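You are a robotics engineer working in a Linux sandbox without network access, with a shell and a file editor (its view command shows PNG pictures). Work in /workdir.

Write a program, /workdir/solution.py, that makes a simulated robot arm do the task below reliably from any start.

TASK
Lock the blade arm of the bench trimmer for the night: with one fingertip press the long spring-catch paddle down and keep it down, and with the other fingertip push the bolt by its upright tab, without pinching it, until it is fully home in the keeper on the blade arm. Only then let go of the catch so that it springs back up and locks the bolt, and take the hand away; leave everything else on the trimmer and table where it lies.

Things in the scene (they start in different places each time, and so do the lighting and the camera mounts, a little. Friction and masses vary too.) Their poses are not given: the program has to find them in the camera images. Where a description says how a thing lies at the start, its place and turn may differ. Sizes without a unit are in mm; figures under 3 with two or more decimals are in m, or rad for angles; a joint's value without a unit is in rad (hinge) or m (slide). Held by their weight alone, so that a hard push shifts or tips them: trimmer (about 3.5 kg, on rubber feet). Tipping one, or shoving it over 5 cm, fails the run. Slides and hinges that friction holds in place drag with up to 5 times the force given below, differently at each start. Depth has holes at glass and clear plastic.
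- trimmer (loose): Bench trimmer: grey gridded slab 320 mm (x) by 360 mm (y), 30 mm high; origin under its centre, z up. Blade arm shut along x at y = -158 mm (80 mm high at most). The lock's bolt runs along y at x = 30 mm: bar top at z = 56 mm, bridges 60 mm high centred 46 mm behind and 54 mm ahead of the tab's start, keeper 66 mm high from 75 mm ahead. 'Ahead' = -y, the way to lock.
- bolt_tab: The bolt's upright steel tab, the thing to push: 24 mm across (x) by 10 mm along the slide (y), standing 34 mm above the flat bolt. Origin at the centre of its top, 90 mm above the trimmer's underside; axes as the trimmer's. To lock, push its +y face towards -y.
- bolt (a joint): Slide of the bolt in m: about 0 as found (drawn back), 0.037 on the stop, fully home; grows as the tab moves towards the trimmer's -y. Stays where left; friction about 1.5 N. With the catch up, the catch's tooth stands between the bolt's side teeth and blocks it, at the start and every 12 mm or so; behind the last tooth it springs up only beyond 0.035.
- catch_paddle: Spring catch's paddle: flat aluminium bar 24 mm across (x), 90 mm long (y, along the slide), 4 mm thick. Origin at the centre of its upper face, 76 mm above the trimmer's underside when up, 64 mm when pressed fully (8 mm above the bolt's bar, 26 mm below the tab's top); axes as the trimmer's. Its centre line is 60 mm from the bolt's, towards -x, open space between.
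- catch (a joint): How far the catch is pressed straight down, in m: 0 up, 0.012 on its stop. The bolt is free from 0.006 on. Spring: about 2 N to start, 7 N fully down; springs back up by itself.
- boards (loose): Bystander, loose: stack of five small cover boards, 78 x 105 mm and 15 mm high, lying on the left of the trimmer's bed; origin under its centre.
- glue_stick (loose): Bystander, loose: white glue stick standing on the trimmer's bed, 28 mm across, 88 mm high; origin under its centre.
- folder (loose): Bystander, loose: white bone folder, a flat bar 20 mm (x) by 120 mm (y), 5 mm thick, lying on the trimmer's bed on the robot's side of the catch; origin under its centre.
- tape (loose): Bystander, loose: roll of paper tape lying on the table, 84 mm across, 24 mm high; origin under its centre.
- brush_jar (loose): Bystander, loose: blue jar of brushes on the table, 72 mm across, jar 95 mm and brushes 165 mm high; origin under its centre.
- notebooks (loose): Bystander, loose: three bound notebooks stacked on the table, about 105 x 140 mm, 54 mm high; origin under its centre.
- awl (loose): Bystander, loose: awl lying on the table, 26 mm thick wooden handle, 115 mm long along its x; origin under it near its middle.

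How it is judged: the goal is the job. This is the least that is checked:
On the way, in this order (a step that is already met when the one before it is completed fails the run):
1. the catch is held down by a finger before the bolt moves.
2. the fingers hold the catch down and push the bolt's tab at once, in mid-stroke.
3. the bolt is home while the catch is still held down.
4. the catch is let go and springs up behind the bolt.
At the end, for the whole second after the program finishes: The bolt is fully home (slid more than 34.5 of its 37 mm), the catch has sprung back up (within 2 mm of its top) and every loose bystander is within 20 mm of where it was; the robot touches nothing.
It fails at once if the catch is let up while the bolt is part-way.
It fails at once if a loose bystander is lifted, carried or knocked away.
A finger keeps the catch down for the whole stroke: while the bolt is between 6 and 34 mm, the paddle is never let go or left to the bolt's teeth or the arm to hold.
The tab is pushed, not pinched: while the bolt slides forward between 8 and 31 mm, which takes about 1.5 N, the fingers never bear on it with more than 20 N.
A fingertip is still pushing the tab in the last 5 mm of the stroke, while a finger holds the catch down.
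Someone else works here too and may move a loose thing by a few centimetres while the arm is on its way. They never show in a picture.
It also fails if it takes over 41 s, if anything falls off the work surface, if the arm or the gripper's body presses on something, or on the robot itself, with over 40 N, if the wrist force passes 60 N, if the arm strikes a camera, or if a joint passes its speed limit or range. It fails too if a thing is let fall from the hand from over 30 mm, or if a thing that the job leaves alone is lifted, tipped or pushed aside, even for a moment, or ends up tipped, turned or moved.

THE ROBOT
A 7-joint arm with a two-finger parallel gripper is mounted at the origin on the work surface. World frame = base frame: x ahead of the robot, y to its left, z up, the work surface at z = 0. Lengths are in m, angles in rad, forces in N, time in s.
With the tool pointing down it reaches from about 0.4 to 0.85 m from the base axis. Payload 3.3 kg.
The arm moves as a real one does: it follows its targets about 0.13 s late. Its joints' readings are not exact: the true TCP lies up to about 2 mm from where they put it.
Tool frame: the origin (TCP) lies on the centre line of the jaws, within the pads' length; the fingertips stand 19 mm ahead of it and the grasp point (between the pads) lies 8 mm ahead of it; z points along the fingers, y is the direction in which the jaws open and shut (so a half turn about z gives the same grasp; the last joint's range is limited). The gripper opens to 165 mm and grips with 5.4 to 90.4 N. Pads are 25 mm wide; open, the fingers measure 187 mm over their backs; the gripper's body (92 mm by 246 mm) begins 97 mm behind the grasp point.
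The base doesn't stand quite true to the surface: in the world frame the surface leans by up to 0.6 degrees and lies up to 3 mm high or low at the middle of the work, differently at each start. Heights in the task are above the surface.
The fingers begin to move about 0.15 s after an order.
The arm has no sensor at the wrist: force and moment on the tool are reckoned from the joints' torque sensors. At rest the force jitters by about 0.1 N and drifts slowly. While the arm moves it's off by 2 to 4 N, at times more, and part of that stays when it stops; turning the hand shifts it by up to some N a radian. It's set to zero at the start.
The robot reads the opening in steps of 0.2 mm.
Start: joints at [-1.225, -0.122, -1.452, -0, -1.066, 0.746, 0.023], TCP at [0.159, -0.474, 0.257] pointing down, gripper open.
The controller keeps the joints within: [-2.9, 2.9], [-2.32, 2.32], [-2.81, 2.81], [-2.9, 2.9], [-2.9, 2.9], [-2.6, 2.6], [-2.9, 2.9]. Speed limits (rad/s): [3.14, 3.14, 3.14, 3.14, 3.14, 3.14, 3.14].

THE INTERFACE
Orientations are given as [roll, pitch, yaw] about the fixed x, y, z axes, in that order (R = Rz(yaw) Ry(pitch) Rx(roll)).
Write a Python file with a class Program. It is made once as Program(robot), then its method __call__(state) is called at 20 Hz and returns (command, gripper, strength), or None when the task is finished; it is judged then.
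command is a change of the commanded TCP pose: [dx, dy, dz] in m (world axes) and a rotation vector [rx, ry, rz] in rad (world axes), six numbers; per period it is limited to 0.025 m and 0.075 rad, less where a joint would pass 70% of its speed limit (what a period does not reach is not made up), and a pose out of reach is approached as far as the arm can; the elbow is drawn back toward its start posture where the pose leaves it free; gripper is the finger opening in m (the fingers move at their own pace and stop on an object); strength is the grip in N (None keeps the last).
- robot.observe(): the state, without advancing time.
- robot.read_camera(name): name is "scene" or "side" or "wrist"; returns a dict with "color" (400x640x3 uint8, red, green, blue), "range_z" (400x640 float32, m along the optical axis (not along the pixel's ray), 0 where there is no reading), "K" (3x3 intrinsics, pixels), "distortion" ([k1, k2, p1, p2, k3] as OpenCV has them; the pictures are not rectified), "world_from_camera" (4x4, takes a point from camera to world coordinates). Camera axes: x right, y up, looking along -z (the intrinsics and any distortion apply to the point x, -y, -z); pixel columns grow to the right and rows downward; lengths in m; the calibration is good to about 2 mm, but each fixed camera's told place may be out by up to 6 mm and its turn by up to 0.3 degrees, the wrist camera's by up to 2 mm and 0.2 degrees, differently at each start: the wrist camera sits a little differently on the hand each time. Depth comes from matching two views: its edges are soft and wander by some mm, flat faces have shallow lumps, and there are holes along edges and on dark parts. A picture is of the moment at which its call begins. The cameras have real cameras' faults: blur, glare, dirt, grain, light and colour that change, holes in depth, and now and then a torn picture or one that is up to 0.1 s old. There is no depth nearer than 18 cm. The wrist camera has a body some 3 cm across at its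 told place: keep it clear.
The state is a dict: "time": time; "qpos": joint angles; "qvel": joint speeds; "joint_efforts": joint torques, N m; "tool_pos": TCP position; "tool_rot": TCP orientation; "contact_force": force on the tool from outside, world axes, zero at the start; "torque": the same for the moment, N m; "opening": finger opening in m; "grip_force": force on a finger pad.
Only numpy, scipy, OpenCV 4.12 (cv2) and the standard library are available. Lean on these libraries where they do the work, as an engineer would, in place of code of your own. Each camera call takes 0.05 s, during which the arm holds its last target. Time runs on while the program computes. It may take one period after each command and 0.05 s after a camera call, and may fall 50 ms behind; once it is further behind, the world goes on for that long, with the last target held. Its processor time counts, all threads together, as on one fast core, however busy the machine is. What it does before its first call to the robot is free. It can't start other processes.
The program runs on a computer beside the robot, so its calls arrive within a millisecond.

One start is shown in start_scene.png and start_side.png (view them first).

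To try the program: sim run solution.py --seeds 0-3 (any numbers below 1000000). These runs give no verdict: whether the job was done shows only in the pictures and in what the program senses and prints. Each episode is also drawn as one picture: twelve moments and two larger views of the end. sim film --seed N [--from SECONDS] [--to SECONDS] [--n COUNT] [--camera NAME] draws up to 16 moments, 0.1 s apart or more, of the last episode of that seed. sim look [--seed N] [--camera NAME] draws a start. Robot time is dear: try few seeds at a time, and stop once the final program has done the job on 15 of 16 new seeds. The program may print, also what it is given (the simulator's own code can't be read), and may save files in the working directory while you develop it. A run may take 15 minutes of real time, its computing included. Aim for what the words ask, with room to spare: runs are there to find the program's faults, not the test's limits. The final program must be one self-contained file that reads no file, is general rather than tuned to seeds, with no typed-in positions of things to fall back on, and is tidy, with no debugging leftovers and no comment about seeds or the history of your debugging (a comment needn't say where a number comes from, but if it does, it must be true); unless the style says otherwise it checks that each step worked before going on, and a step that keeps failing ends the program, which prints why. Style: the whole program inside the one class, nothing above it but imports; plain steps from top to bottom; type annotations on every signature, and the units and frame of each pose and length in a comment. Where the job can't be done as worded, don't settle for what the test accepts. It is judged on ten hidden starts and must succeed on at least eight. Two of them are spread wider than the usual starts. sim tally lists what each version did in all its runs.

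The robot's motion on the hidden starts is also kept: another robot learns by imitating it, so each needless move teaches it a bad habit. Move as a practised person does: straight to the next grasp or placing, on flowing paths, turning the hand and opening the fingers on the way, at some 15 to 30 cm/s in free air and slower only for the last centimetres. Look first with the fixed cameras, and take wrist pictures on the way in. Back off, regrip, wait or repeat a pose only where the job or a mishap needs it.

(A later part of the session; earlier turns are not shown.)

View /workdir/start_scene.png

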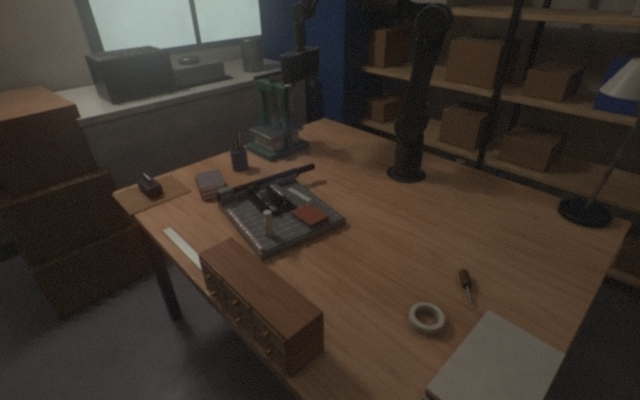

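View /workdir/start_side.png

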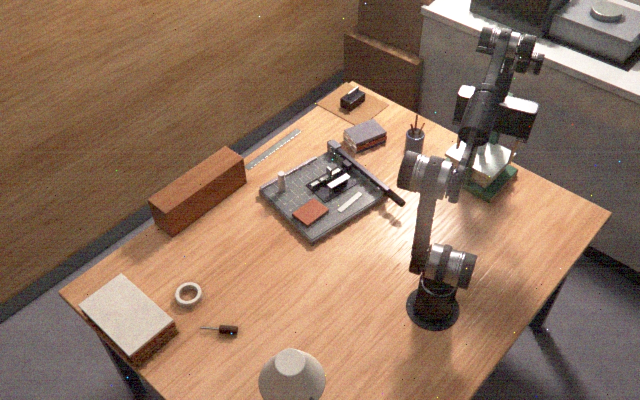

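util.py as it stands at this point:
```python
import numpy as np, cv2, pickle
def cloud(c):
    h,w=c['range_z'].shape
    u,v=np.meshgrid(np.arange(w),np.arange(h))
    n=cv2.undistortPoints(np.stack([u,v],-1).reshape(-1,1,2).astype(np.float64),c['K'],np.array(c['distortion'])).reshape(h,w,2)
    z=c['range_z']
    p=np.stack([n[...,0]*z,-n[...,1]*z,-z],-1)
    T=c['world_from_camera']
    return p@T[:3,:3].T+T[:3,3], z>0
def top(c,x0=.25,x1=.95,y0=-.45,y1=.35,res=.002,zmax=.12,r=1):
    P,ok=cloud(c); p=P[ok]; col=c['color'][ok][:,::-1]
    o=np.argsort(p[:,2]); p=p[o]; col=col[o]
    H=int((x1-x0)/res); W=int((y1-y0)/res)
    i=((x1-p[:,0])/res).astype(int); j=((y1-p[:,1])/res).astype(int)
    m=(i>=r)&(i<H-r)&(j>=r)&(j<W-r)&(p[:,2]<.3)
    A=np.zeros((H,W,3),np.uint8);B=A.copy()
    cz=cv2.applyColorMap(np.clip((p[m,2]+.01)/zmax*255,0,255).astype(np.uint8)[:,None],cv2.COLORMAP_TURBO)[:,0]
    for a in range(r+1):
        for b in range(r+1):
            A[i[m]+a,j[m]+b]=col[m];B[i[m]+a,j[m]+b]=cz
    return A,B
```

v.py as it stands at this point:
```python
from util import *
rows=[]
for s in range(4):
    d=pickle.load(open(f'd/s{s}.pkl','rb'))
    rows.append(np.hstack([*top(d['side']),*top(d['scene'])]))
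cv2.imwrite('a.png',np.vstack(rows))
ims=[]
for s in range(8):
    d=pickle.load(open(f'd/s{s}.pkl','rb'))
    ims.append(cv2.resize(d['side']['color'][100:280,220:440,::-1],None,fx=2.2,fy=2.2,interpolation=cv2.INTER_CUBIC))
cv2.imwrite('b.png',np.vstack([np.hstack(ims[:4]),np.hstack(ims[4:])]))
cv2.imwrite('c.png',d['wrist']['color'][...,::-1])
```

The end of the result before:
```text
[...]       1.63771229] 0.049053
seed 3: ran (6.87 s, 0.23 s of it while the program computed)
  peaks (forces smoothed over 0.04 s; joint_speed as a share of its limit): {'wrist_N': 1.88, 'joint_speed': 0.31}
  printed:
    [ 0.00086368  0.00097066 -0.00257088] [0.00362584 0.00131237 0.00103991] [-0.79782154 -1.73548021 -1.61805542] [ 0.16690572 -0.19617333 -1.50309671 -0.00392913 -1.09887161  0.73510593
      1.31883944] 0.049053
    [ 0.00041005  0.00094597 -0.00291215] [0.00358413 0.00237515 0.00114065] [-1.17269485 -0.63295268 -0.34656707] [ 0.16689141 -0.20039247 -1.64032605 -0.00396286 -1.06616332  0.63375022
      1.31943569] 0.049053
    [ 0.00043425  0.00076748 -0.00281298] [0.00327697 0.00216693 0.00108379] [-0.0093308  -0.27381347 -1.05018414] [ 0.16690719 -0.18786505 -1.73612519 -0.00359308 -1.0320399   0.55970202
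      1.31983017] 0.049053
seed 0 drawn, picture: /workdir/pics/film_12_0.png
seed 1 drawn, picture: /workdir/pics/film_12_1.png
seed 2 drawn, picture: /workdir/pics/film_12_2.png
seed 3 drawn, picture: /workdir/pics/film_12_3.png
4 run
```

```bash
cd /workdir; cat > v.py <<'E'
from util import *
rows=[];r2=[]
for s in range(4):
    d=pickle.load(open(f'd/w{s}.pkl','rb'));print(d['b'])
    rows.append(np.hstack([c['color'][...,::-1] for c,_ in d['w']]))
    r2.append(np.hstack([np.where(cloud(c)[1][...,None],cv2.applyColorMap(np.clip((cloud(c)[0][...,2]-.02)/.08*255,0,255).astype(np.uint8),cv2.COLORMAP_TURBO),0) for c,_ in d['w']]))
cv2.imwrite('a.png',np.vstack(rows));cv2.imwrite('b.png',np.vstack(r2))
E
python3 v.py
```

View /workdir/a.png

View /workdir/b.png

View /workdir/pics/film_12_0.png

```text
[2.29500000e+03 6.18000000e-01 2.00000000e-02 4.88692191e-01]
[2.4065000e+03 4.5800000e-01 8.4000000e-02 4.1887902e-01]
[ 2.36200000e+03  6.34000000e-01 -9.20000000e-02 -8.37758041e-01]
[ 2.08100000e+03  6.34000000e-01  4.00000000e-03 -6.98131701e-02]
```

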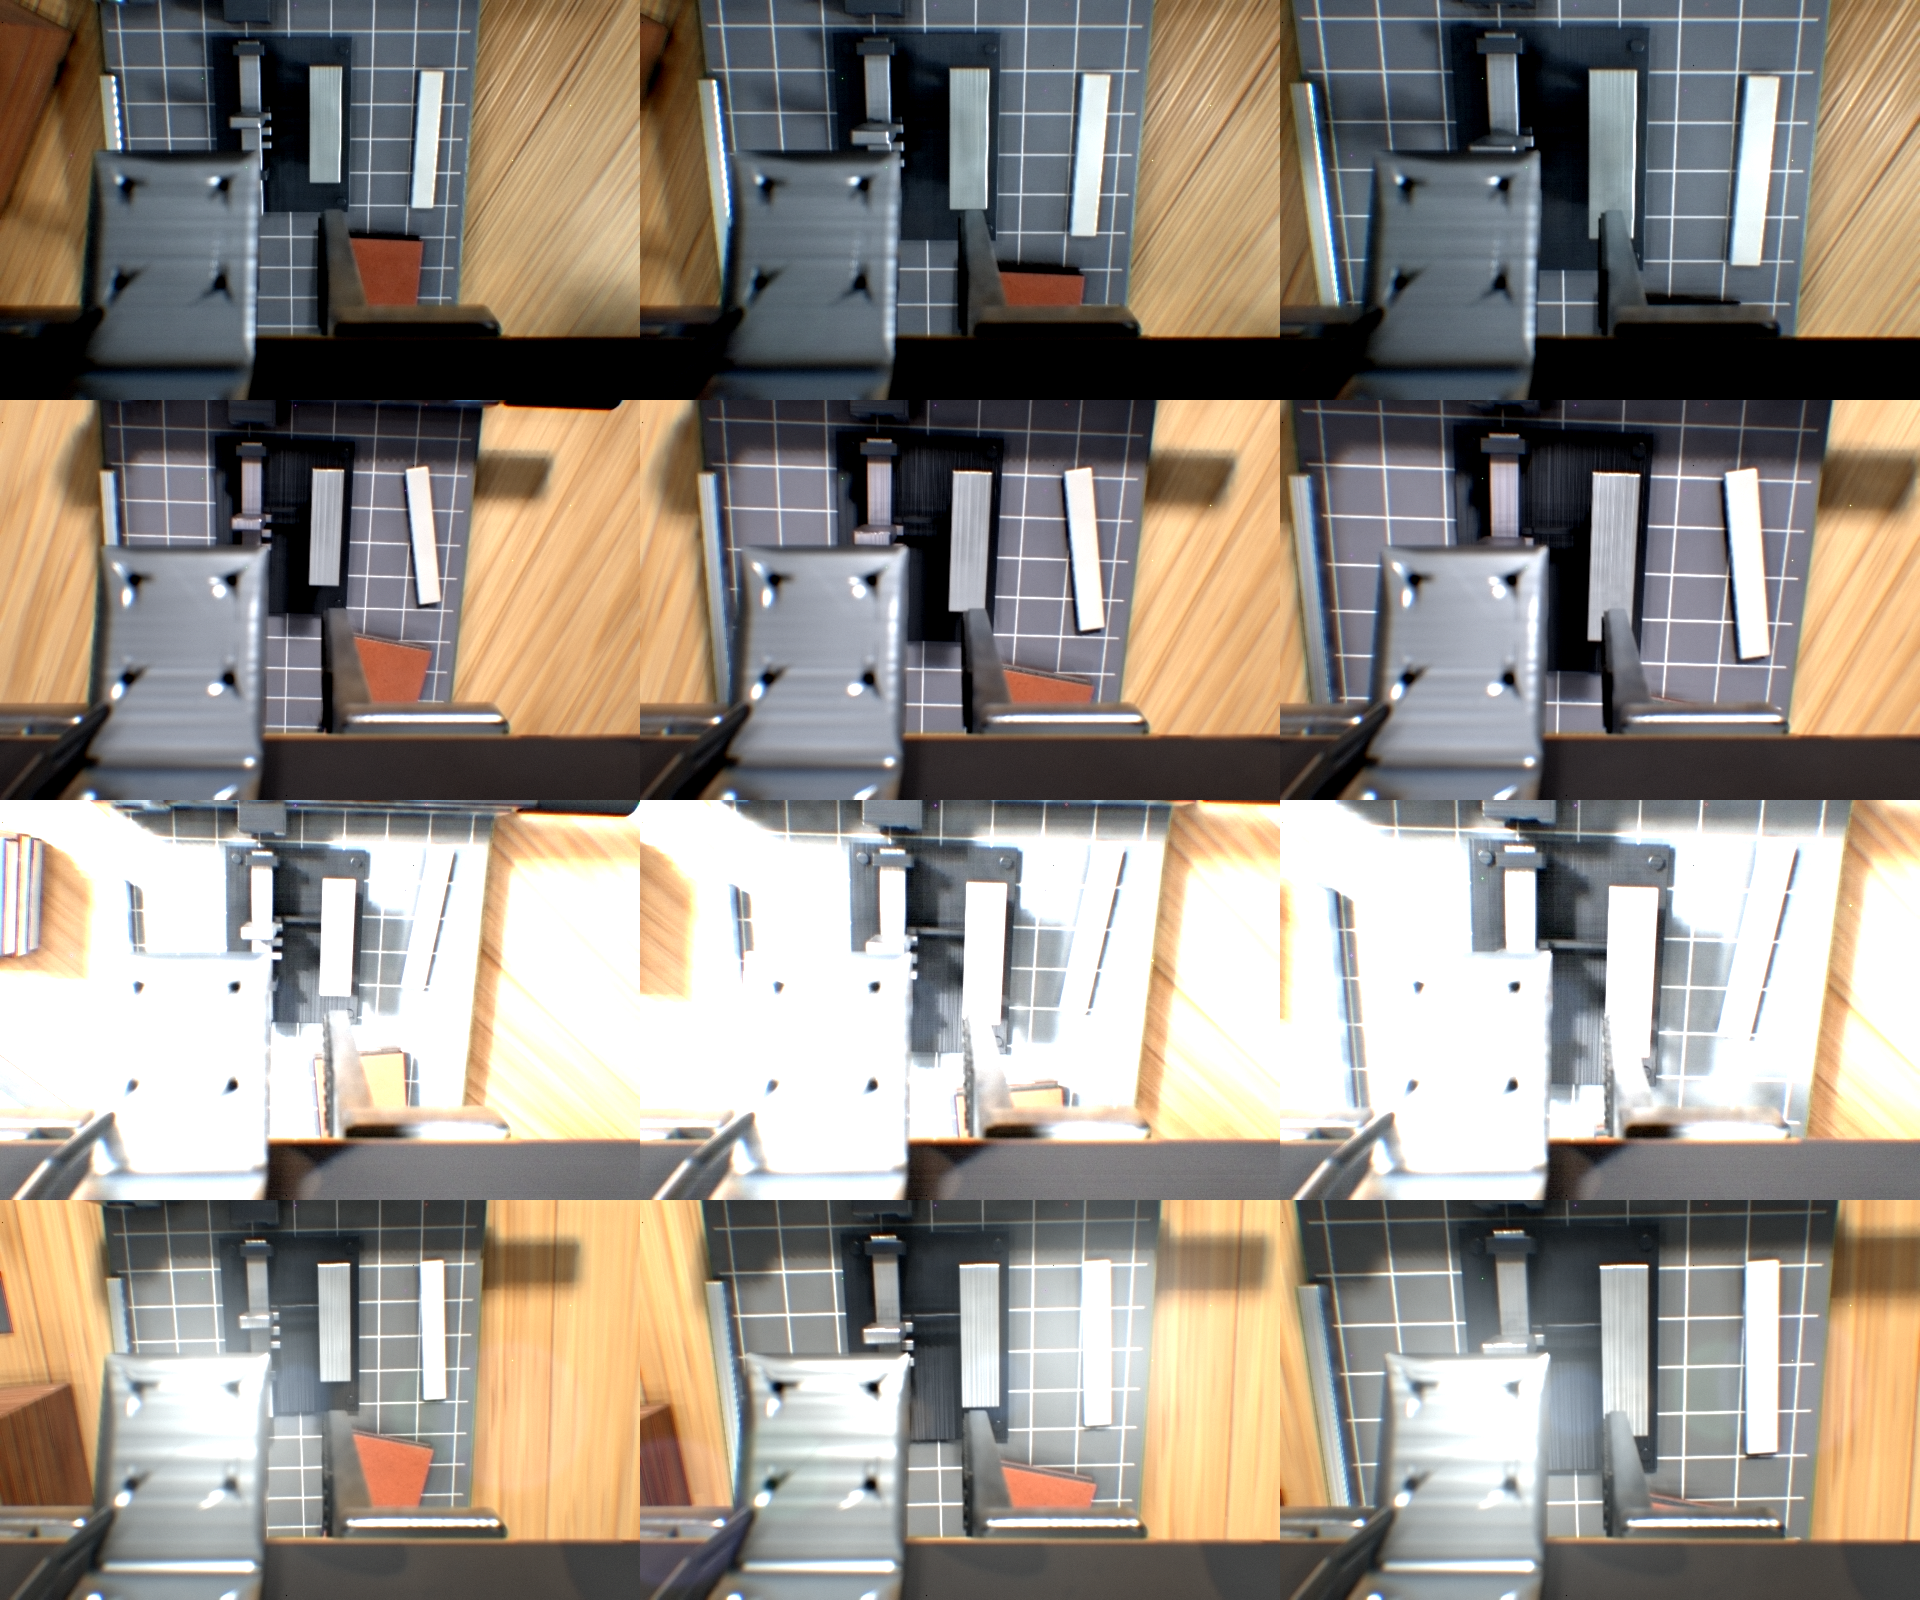

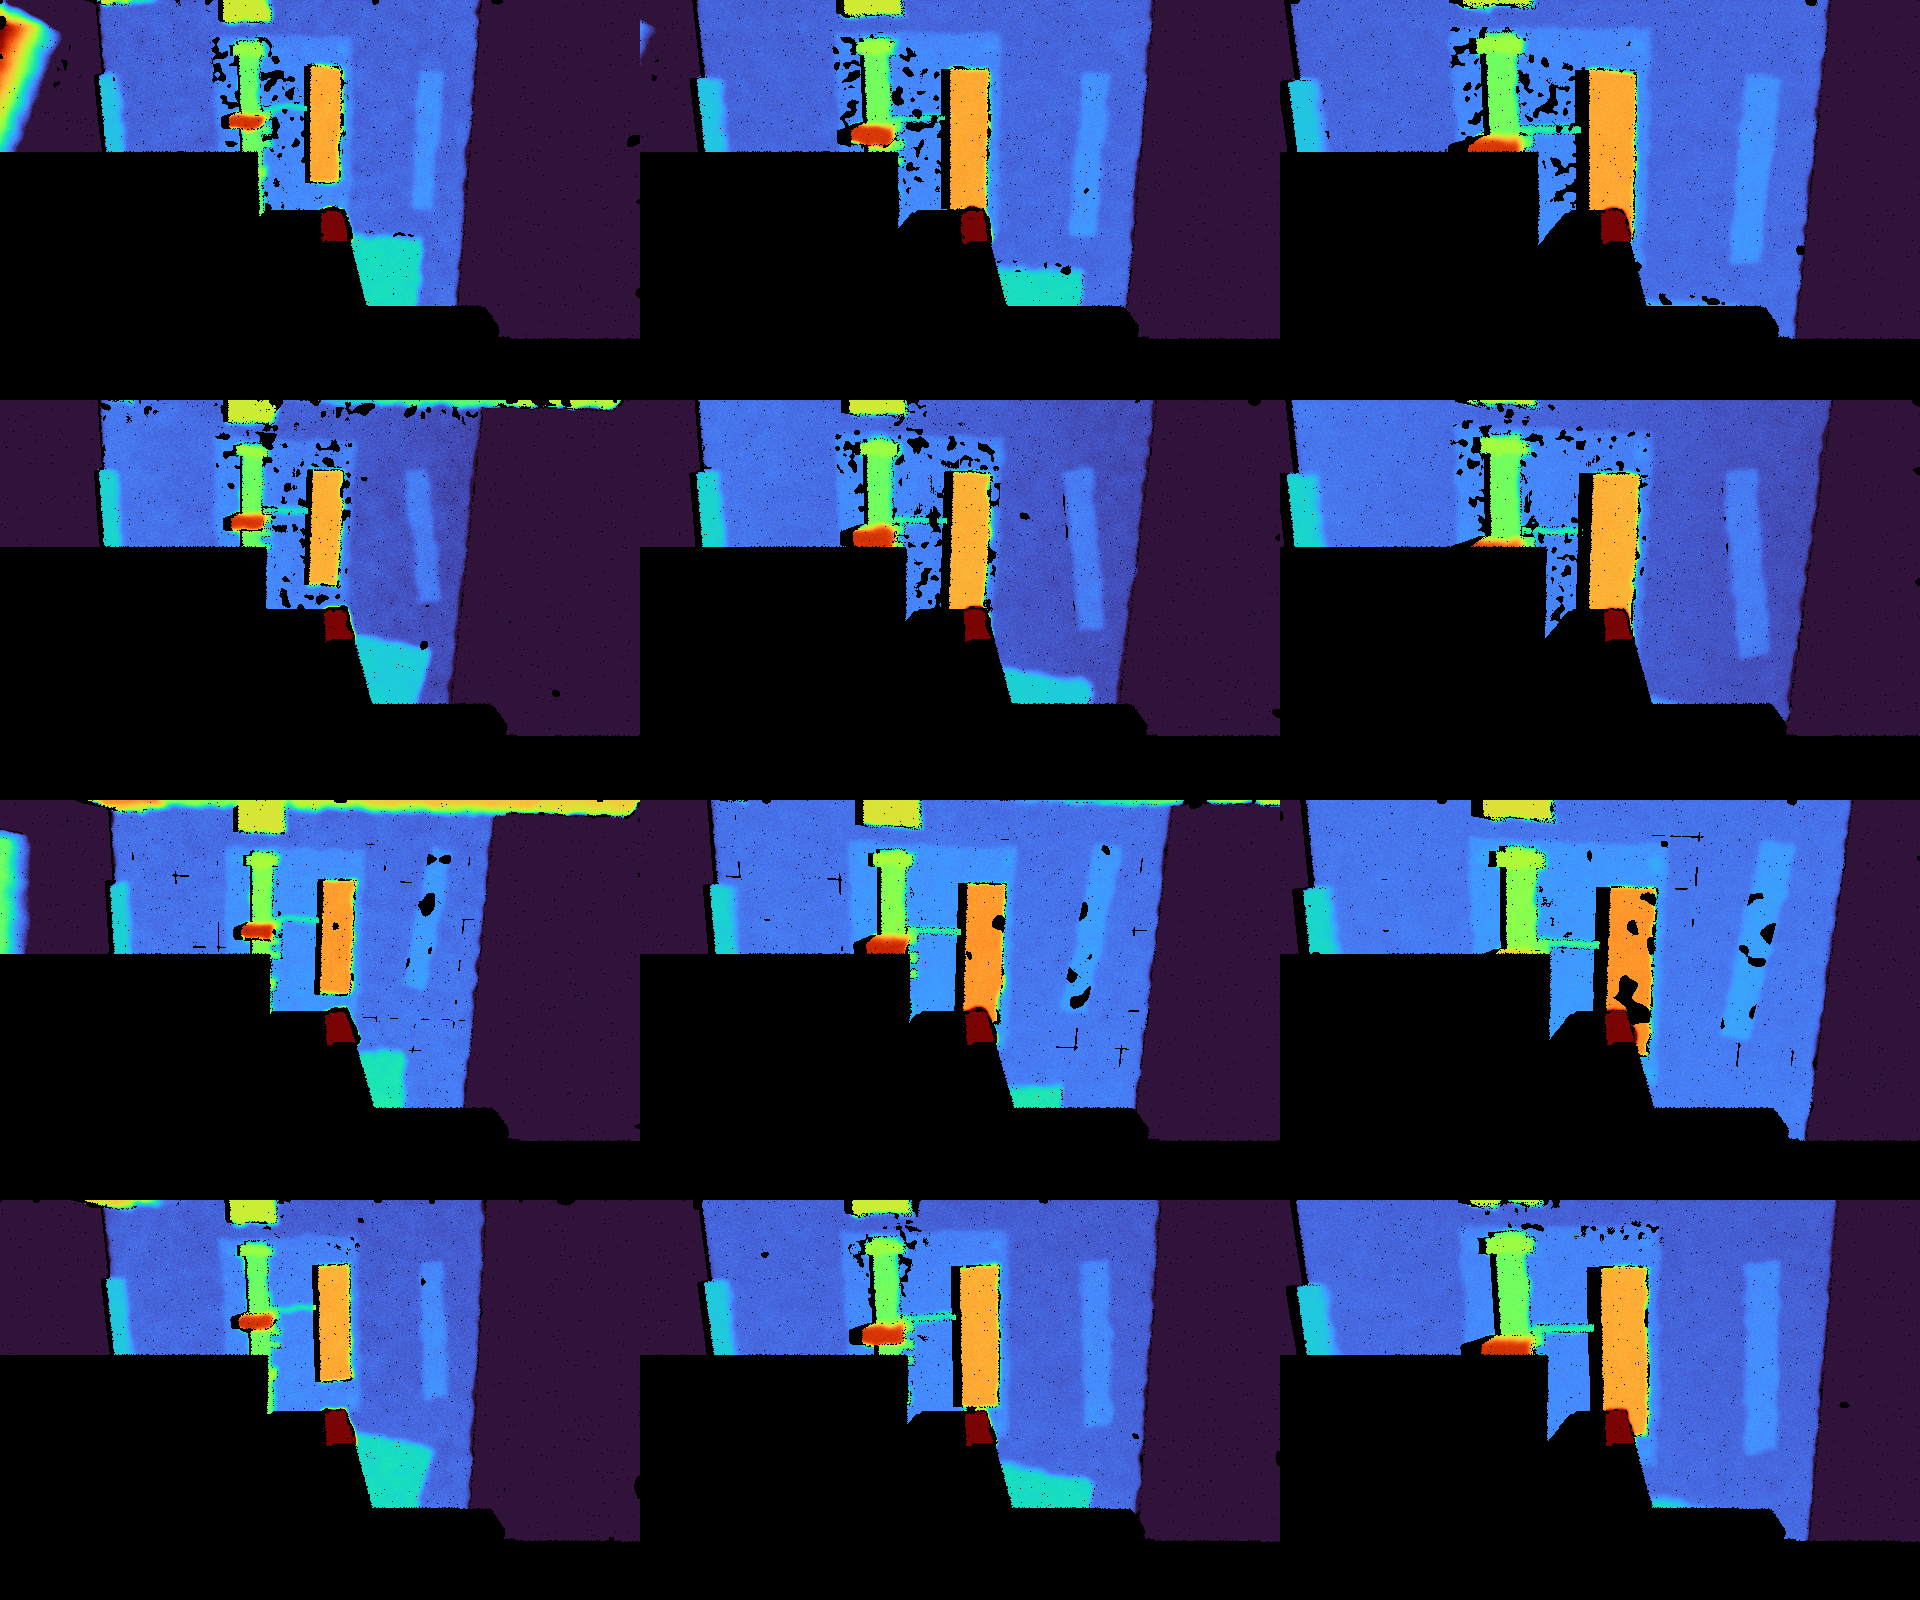

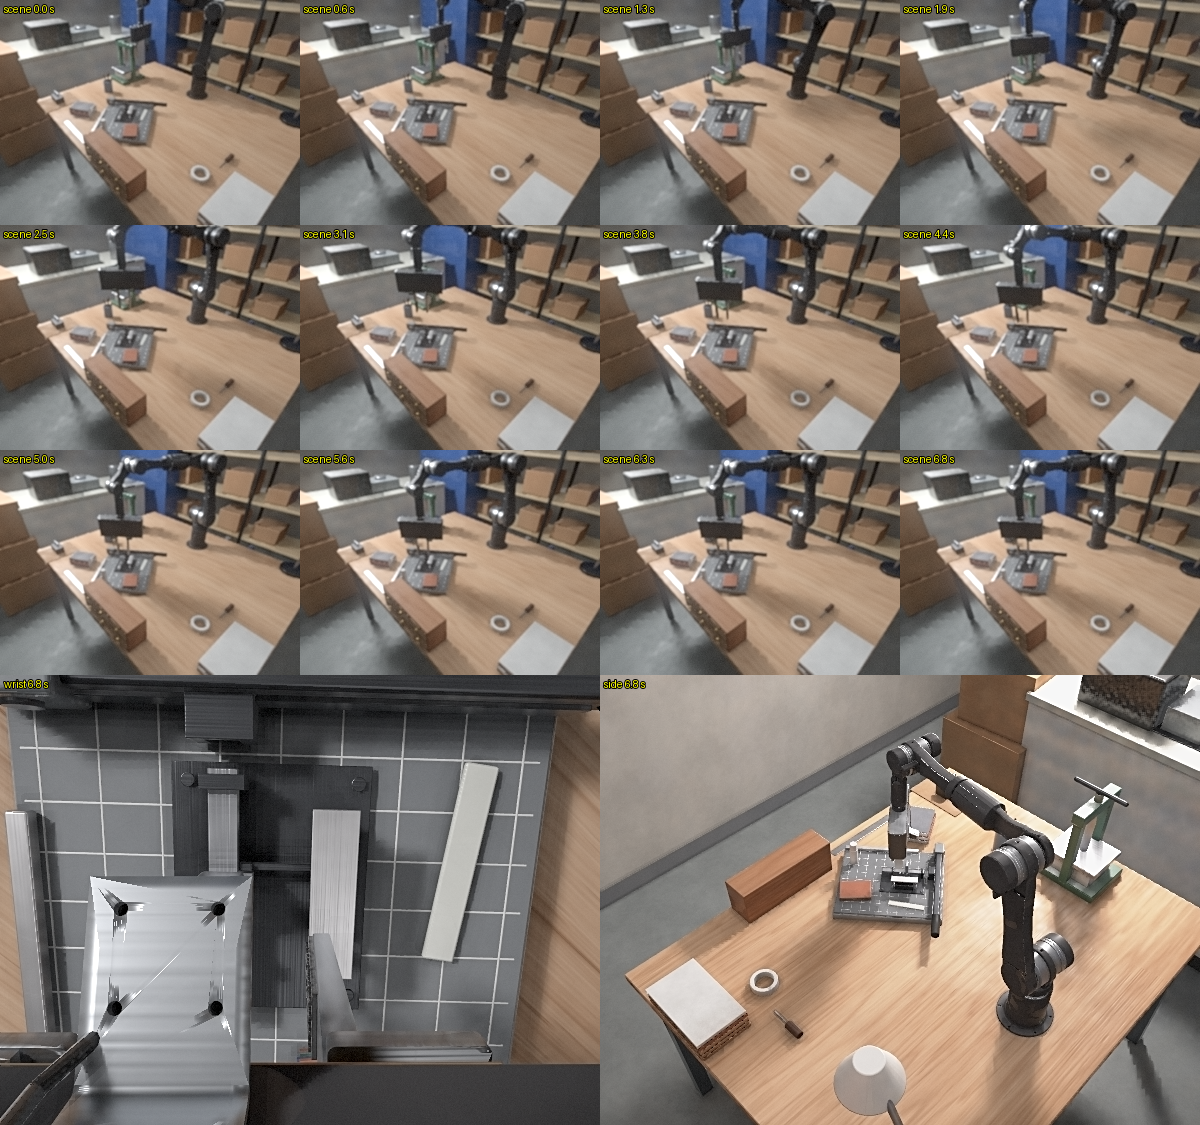

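```bash
cd /workdir; cat > v.py <<'E'
from util import *
from scipy.spatial.transform import Rotation as R
np.set_printoptions(precision=1,suppress=True,linewidth=150)
rows=[]
for s in range(4):
    d=pickle.load(open(f'd/w{s}.pkl','rb'));b=d['b'];row=[]
    for c,st in d['w']:
        P,ok=cloud(c);p=P[ok]
        Rt=R.from_euler('xyz',st['tool_rot']); t=Rt.inv().apply(p-st['tool_pos'])
        f=t[(t[:,2]<.025)]
        p=R.from_euler('z',-b[3]).apply(p-np.r_[b[1:3],0])
        A=np.c_[p[:,:2],np.ones(len(p))];co=np.array([0,0,.03])
        for tol in(.006,.003,.002,.0015):
            m=abs(p[:,2]-A@co)<tol;co=np.linalg.lstsq(A[m],p[m,2],rcond=None)[0]
        h=p[:,2]-A@co+.03
        pad=p[(abs(h-.076)<.004)&(p[:,0]<0)&(p[:,0]>-.07)&(p[:,1]>-.11)]
        tab=p[(abs(h-.09)<.004)&(p[:,0]>0)&(p[:,0]<.07)&(p[:,1]>-.11)]
        kp=p[(abs(h-.066)<.002)&(p[:,0]>0)&(p[:,0]<.07)&(p[:,1]<-.105)&(p[:,1]>-.135)]
        q=lambda a:np.percentile(a,[1,50,99],axis=0).T.ravel()*1e3 if len(a)>5 else None
        print(s,co*1e3,'\n  pad',q(pad),'\n  tab',q(tab),'\n  keep',q(kp),'\n  fing',q(f))
        im=np.zeros((440,440,3),np.uint8); i=((p[:,1]+.17)/.0005).astype(int);j=((.11-p[:,0])/.0005).astype(int)
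        m=(i>=0)&(i<439)&(j>=0)&(j<439);cz=cv2.applyColorMap(np.clip((h[m]-.02)/.08*255,0,255).astype(np.uint8)[:,None],cv2.COLORMAP_TURBO)[:,0]
        for a in(0,1):
            for e in(0,1): im[i[m]+a,j[m]+e]=cz
        im[20::40,::3]=255;im[::3,20::40]=255
        row.append(im)
    rows.append(np.hstack(row))
cv2.imwrite('a.png',np.vstack(rows))
d=pickle.load(open(f'd/w0.pkl','rb'))
np.set_printoptions(precision=4)
for st in d['log']: print(round(st['time'],2),st['tool_pos'],st['contact_force'].round(1),round(st['opening'],4))
E
python3 v.py
```

View /workdir/a.png

```text
0 [-1.2  4.2 29.8] 
  pad [-41.8 -30.2 -19.4 -91.2 -51.4  -5.7  72.3  75.5  77.6] 
  tab [ 17.8  29.   40.7 -56.3 -52.9 -48.   85.8  89.   91. ] 
  keep [  13.    30.2   46.1 -135.  -131.4 -127.9   63.3   65.4   67. ] 
  fing [-13.7 -12.9  -9.1 -35.3 -30.1 -25.3 -19.5  -5.9  21.2]
0 [-1.7  4.  29.9] 
  pad [-42.4 -30.7 -19.6 -91.1 -50.9  -5.3  72.6  75.7  77.6] 
  tab [ 17.4  28.3  39.9 -58.4 -54.  -48.4  85.8  88.8  90.9] 
  keep [  12.6   30.6   45.6 -134.3 -130.7 -126.6   63.5   65.4   67.1] 
  fing [-12.9 -12.1  -9.7 -35.7 -30.5 -25.7 -19.7  -3.9  22.5]
0 [-1.4  4.  30.1] 
  pad [-42.8 -31.1 -19.8 -91.2 -57.8 -19.7  72.7  75.9  77.6] 
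  tab [ 17.1  28.8  39.9 -58.4 -56.1 -54.   85.9  89.2  91.1] 
  keep [  13.    31.8   44.5 -128.  -127.3 -125.8   63.6   64.7   66.6] 
  fing [-13.2 -12.1  -3.7 -37.6 -30.6 -25.7 -19.2  -4.2  22.4]
1 [17.7  0.9 29.2] 
  pad [-43.1 -31.4 -19.8 -88.4 -48.2  -3.7  70.9  74.6  76.7] 
  tab [ 16.6  27.4  38.6 -56.6 -53.2 -49.   85.7  88.8  90.9] 
  keep [   9.4   25.9   41.6 -134.8 -131.7 -127.6   63.4   65.3   67.2] 
  fing [-13.8 -12.7  -3.4 -38.6 -31.6 -27.1 -19.7  -4.   21. ]
1 [17.   0.6 29.2] 
  pad [-43.7 -31.7 -20.2 -89.1 -48.7  -5.1  71.4  74.7  76.6] 
  tab [ 15.8  26.1  38.3 -56.6 -51.9 -47.1  85.7  89.3  91.2] 
  keep [   9.1   25.2   41.2 -134.2 -131.1 -127.7   63.7   65.4   67.2] 
  fing [-14.3 -13.   -9.4 -36.4 -31.3 -27.  -19.4  -4.3  22.3]
1 [17.3  0.6 29.3] 
  pad [-44.7 -32.8 -21.1 -89.4 -56.6 -20.9  71.5  74.6  76.5] 
  tab [ 26.5  33.4  37.8 -57.3 -56.4 -55.9  85.9  86.7  89.2] 
  keep [   9.2   14.1   41.3 -127.8 -127.7 -126.8   63.5   64.4   66.5] 
  fing [-14.4 -13.1  -9.4 -36.9 -31.5 -27.  -20.2  -5.6  21.7]
2 [ 1.9  8.3 31.5] 
  pad [-51.  -39.7 -28.  -81.5 -39.9   2.8  73.7  77.   79. ] 
  tab [ 10.5  20.7  31.6 -50.4 -47.  -42.2  87.3  90.3  92.3] 
  keep [   2.4   17.7   34.8 -135.  -127.9 -120.6   64.6   66.5   68.1] 
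  fing [-13.1 -12.   -8.7 -38.3 -32.4 -27.6 -18.6  -5.9  21.8]
2 [ 1.2  7.9 31.9] 
  pad [-51.7 -40.  -28.7 -82.8 -44.3  -1.8  74.4  77.5  79.5] 
  tab [  9.2  20.4  31.2 -50.9 -47.4 -43.7  87.6  91.4  93.2] 
  keep [   1.7   17.4   33.8 -134.3 -127.8 -120.9   65.2   67.1   68.7] 
  fing [-13.1 -12.   -8.4 -37.9 -32.4 -27.6 -19.6  -5.7  21.8]
2 [ 1.5  8.1 32.2] 
  pad [-51.5 -40.8 -29.3 -83.7 -53.9   0.3  74.8  77.9  79.9] 
  tab None 
  keep [   1.9   17.2   33.8 -128.1 -124.5 -120.3   65.5   67.5   69.1] 
  fing [-12.7 -11.9  -3.3 -40.2 -32.4 -27.5 -19.2  -3.9  22.7]
3 [ 4.7  9.  29.9] 
  pad [-50.5 -38.6 -27.6 -92.6 -51.3  -7.3  71.9  75.1  77.1] 
  tab [  9.   20.6  31.9 -57.9 -54.  -49.3  85.7  89.   91.4] 
  keep [   6.8   22.7   39.2 -134.6 -131.6 -128.    63.    64.7   66.6] 
  fing [-12.6 -11.6  -3.  -39.1 -32.  -27.4 -19.7  -5.2  19.8]
3 [ 4.3  8.9 30. ] 
  pad [-50.5 -39.  -27.9 -93.  -51.8  -6.9  72.   75.3  77.1] 
  tab [  9.   20.8  31.8 -58.5 -54.5 -49.6  85.9  89.1  91.1] 
  keep [   5.9   23.7   38.8 -134.5 -131.5 -126.8   63.1   65.    66.7] 
  fing [-12.7 -11.6  -7.8 -37.5 -31.9 -27.4 -19.5  -5.9  21.1]
3 [ 4.7  9.  30.2] 
  pad [-50.9 -39.7 -28.  -93.5 -56.8 -10.7  72.4  75.4  77.3] 
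  tab [  9.7  20.4  31.5 -58.7 -56.1 -53.4  85.9  89.4  91.3] 
  keep [   5.7   31.7   38.5 -128.4 -127.8 -126.4   63.2   64.4   65.8] 
  fing [-13.1 -12.2  -4.9 -38.6 -32.2 -27.4 -20.1  -5.8  22. ]
0.51 [ 0.1585 -0.4735  0.2549] [-0.2  0.3  0. ] 0.1653
0.56 [ 0.1586 -0.4735  0.2549] [-0.6 -0.1 -0. ] 0.1653
0.61 [ 0.1592 -0.4733  0.255 ] [ 0.3 -0.4 -0.7] 0.1653
0.66 [ 0.1606 -0.4724  0.2556] [ 0.3  0.2 -0.1] 0.1596
0.71 [ 0.1627 -0.4703  0.2561] [-2.  -0.9 -1. ] 0.1489
0.76 [ 0.1658 -0.4671  0.2565] [-1.2 -0.1 -1.4] 0.1365
0.81 [ 0.1697 -0.463   0.2568] [-1.3 -0.3 -0. ] 0.1235
0.86 [ 0.1746 -0.4581  0.2571] [-1.9 -0.3 -0.2] 0.1105
0.91 [ 0.1802 -0.4524  0.2573] [-0.2  0.7  0.5] 0.0973
0.96 [ 0.1866 -0.4459  0.2575] [-0.7 -0.8 -1. ] 0.0839
1.01 [ 0.1938 -0.4387  0.2577] [-1.4 -1.4 -0.4] 0.0707
1.06 [ 0.2016 -0.4308  0.2579] [-0.9 -0.6 -0.4] 0.0581
1.11 [ 0.2102 -0.4223  0.258 ] [-0.6  0.3 -0.6] 0.0522
1.16 [ 0.2192 -0.4131  0.2582] [-0.4 -0.5  0.2] 0.05
1.21 [ 0.2289 -0.4033  0.2583] [-0.6 -0.4  0.3] 0.0494
1.26 [ 0.2392 -0.3931  0.2585] [-0.1  0.  -0.1] 0.0491
1.31 [ 0.2499 -0.3822  0.2587] [-0.5  0.9  0.2] 0.0491
1.36 [ 0.261  -0.371   0.2587] [-1.2  0.6  0.5] 0.0491
1.41 [ 0.2726 -0.3592  0.2589] [-0.3 -0.2 -0.6] 0.0491
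1.46 [ 0.2846 -0.3472  0.2591] [-1.4  0.6 -0.4] 0.0491
1.51 [ 0.2968 -0.3348  0.2592] [-0.3  0.  -0.4] 0.0491
1.56 [ 0.3094 -0.322   0.2594] [0.4 0.5 0.4] 0.0491
1.61 [ 0.3221 -0.3089  0.2595] [0.1 0.8 0.2] 0.0491
1.66 [ 0.3348 -0.2954  0.2594] [ 0.6 -0.2 -0.3] 0.0491
1.71 [ 0.3469 -0.2812  0.2589] [-0.1 -0.1 -0.4] 0.0491
1.76 [ 0.3588 -0.2668  0.2587] [-1.3  0.7 -0.4] 0.0491
1.81 [ 0.372  -0.2532  0.2587] [-0.7  0.5 -0.4] 0.0491
1.86 [ 0.3855 -0.2397  0.2589] [-0.8  0.5  0.5] 0.0491
1.91 [ 0.3989 -0.2261  0.2591] [0.1 0.  0.8] 0.0491
1.96 [ 0.4123 -0.2125  0.2593] [-0.1  0.9  0.1] 0.0491
2.01 [ 0.4256 -0.1989  0.2594] [ 0.4  0.9 -0.6] 0.0491
2.06 [ 0.4389 -0.1854  0.2597] [-0.3 -0.1 -1.1] 0.0491
2.11 [ 0.452  -0.1719  0.2598] [ 1.2 -0.1  1. ] 0.0491
2.16 [ 0.4651 -0.1585  0.26  ] [-0.6  0.6 -0.9] 0.0491
2.21 [ 0.4781 -0.1451  0.2601] [1.2 1.  0.3] 0.0491
2.26 [ 0.4909 -0.1322  0.2603] [ 0.7  1.2 -0.9] 0.0491
2.31 [ 0.5034 -0.12    0.2604] [ 0.2  0.3 -0.5] 0.0491
2.36 [ 0.5156 -0.108   0.2606] [0.8 0.6 0.1] 0.0491
2.41 [ 0.5269 -0.0962  0.2607] [-0.2  2.3 -0.2] 0.0491
2.46 [ 0.5378 -0.085   0.2608] [-0.4  0.  -0.9] 0.0491
2.51 [ 0.5483 -0.0743  0.2608] [ 0.   1.6 -0.5] 0.0491
2.56 [ 0.5583 -0.064   0.261 ] [ 1.   1.5 -0.1] 0.0491
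2.61 [ 0.5677 -0.0542  0.2611] [ 0.5  1.  -0.2] 0.0491
2.66 [ 0.5765 -0.0451  0.2611] [ 0.4  0.4 -1. ] 0.0491
2.71 [ 0.5848 -0.0366  0.2612] [0.8 2.2 0.1] 0.0491
2.76 [ 0.5924 -0.0288  0.2613] [1.  0.9 0.2] 0.0491
2.81 [ 0.5992 -0.0217  0.2613] [1.6 0.8 0.6] 0.0491
2.86 [ 0.6054 -0.0154  0.2613] [ 1.3  1.1 -0.5] 0.0491
2.91 [ 0.6109 -0.01    0.2615] [ 0.6  1.5 -0.4] 0.0491
2.96 [ 0.6158 -0.0057  0.2617] [1.1 1.  0.4] 0.0491
3.01 [ 0.6198 -0.0024  0.2619] [0.5 1.9 0.8] 0.0491
3.06 [ 0.6228 -0.0001  0.2621] [1.2 2.  0.7] 0.0491
3.11 [0.625  0.0014 0.2622] [ 0.7  1.5 -0.8] 0.0491
3.16 [0.6261 0.002  0.2623] [ 1.4  1.5 -0.5] 0.0491
3.21 [0.6266 0.002  0.2624] [ 1.   1.  -0.1] 0.0491
3.26 [0.6268 0.0018 0.2625] [ 1.   1.1 -0.4] 0.0491
3.31 [0.627  0.0018 0.2626] [ 0.3  1.1 -0.2] 0.0491
3.36 [0.6271 0.0018 0.2626] [ 0.1  1.4 -0.2] 0.0491
3.41 [0.627  0.0018 0.2627] [0.1 1.2 0.1] 0.0491
3.46 [0.6268 0.0018 0.2626] [0.1 1.2 0.4] 0.0491
3.56 [0.6263 0.0018 0.2626] [ 1.5  2.2 -0.8] 0.0491
3.61 [0.626  0.0018 0.2626] [ 0.8  2.1 -0.7] 0.0491
3.66 [0.6271 0.0018 0.2624] [0.3 1.7 1.2] 0.0491
3.71 [0.6284 0.0018 0.26  ] [1.3 2.  1.1] 0.0491
3.76 [0.6291 0.0018 0.2553] [0.6 2.9 0.2] 0.0491
3.81 [0.6295 0.0018 0.2489] [0.3 2.  1.1] 0.0491
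3.86 [0.6292 0.0018 0.2414] [0.9 0.8 1.9] 0.0491
3.91 [0.6287 0.0018 0.2334] [1.3 1.3 1.1] 0.0491
3.96 [0.628  0.0018 0.2252] [0.3 1.1 0.4] 0.0491
4.01 [0.6273 0.0018 0.2174] [0.7 1.6 0.3] 0.0491
4.06 [0.6266 0.0018 0.2101] [ 1.1  1.1 -0.7] 0.0491
4.11 [0.6263 0.0018 0.2038] [ 2.2  1.8 -0.7] 0.0491
4.16 [0.6264 0.0017 0.1988] [ 0.9  1.6 -0.3] 0.0491
4.21 [0.6265 0.0018 0.1954] [ 1.   0.8 -1.7] 0.0491
4.26 [0.6267 0.0018 0.1936] [0.9 1.1 0.2] 0.0491
4.31 [0.627  0.0017 0.1928] [0.7 2.  0.2] 0.0491
4.36 [0.6273 0.0017 0.1926] [-0.3  2.2 -0.4] 0.0491
4.41 [0.6275 0.0017 0.1927] [-0.4  2.  -0. ] 0.0491
4.46 [0.6276 0.0016 0.1928] [-0.3  1.2 -0.1] 0.0491
4.51 [0.6277 0.0016 0.1928] [-0.2  1.  -0.4] 0.0491
4.56 [0.6278 0.0016 0.1929] [-0.2  1.3 -0.5] 0.0491
4.66 [0.6278 0.0016 0.1929] [-0.3  1.1 -0.2] 0.0491
4.71 [0.6278 0.0016 0.1926] [ 0.1  1.5 -0.3] 0.0491
4.76 [0.6278 0.0016 0.1916] [0.3 1.6 1.8] 0.0491
4.81 [0.6279 0.0016 0.1897] [1.5 1.8 2. ] 0.0491
4.86 [0.6279 0.0016 0.1866] [1.7 0.5 1.6] 0.0491
4.91 [0.6279 0.0016 0.1826] [0.3 0.7 0.7] 0.0491
4.96 [0.6279 0.0017 0.1777] [1.2 0.7 0.8] 0.0491
5.01 [0.6279 0.0017 0.172 ] [1.6 1.5 1.1] 0.0491
5.06 [0.6278 0.0017 0.1657] [0.4 1.3 0.1] 0.0491
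5.11 [0.6276 0.0017 0.1592] [0.8 1.9 1.5] 0.0491
5.16 [0.6274 0.0017 0.1532] [0.3 1.6 1.2] 0.0491
5.21 [0.6273 0.0017 0.1477] [1.9 1.9 0.2] 0.0491
5.26 [0.6271 0.0017 0.1433] [ 1.   1.7 -0.4] 0.0491
5.31 [0.627  0.0017 0.1402] [1.  2.  0.2] 0.0491
5.36 [0.627  0.0017 0.1385] [0.9 0.9 0.2] 0.0491
5.41 [0.6273 0.0018 0.1379] [0.8 0.8 1.4] 0.0491
5.46 [0.6275 0.0017 0.1378] [0.6 0.6 1.4] 0.0491
5.51 [0.6277 0.0017 0.1379] [0.6 0.8 1.3] 0.0491
5.56 [0.6278 0.0018 0.1379] [0.6 0.9 1.2] 0.0491
5.61 [0.6278 0.0018 0.1378] [0.3 1.  1.3] 0.0491
5.66 [0.6278 0.0018 0.1378] [0.1 1.  1.3] 0.0491
```

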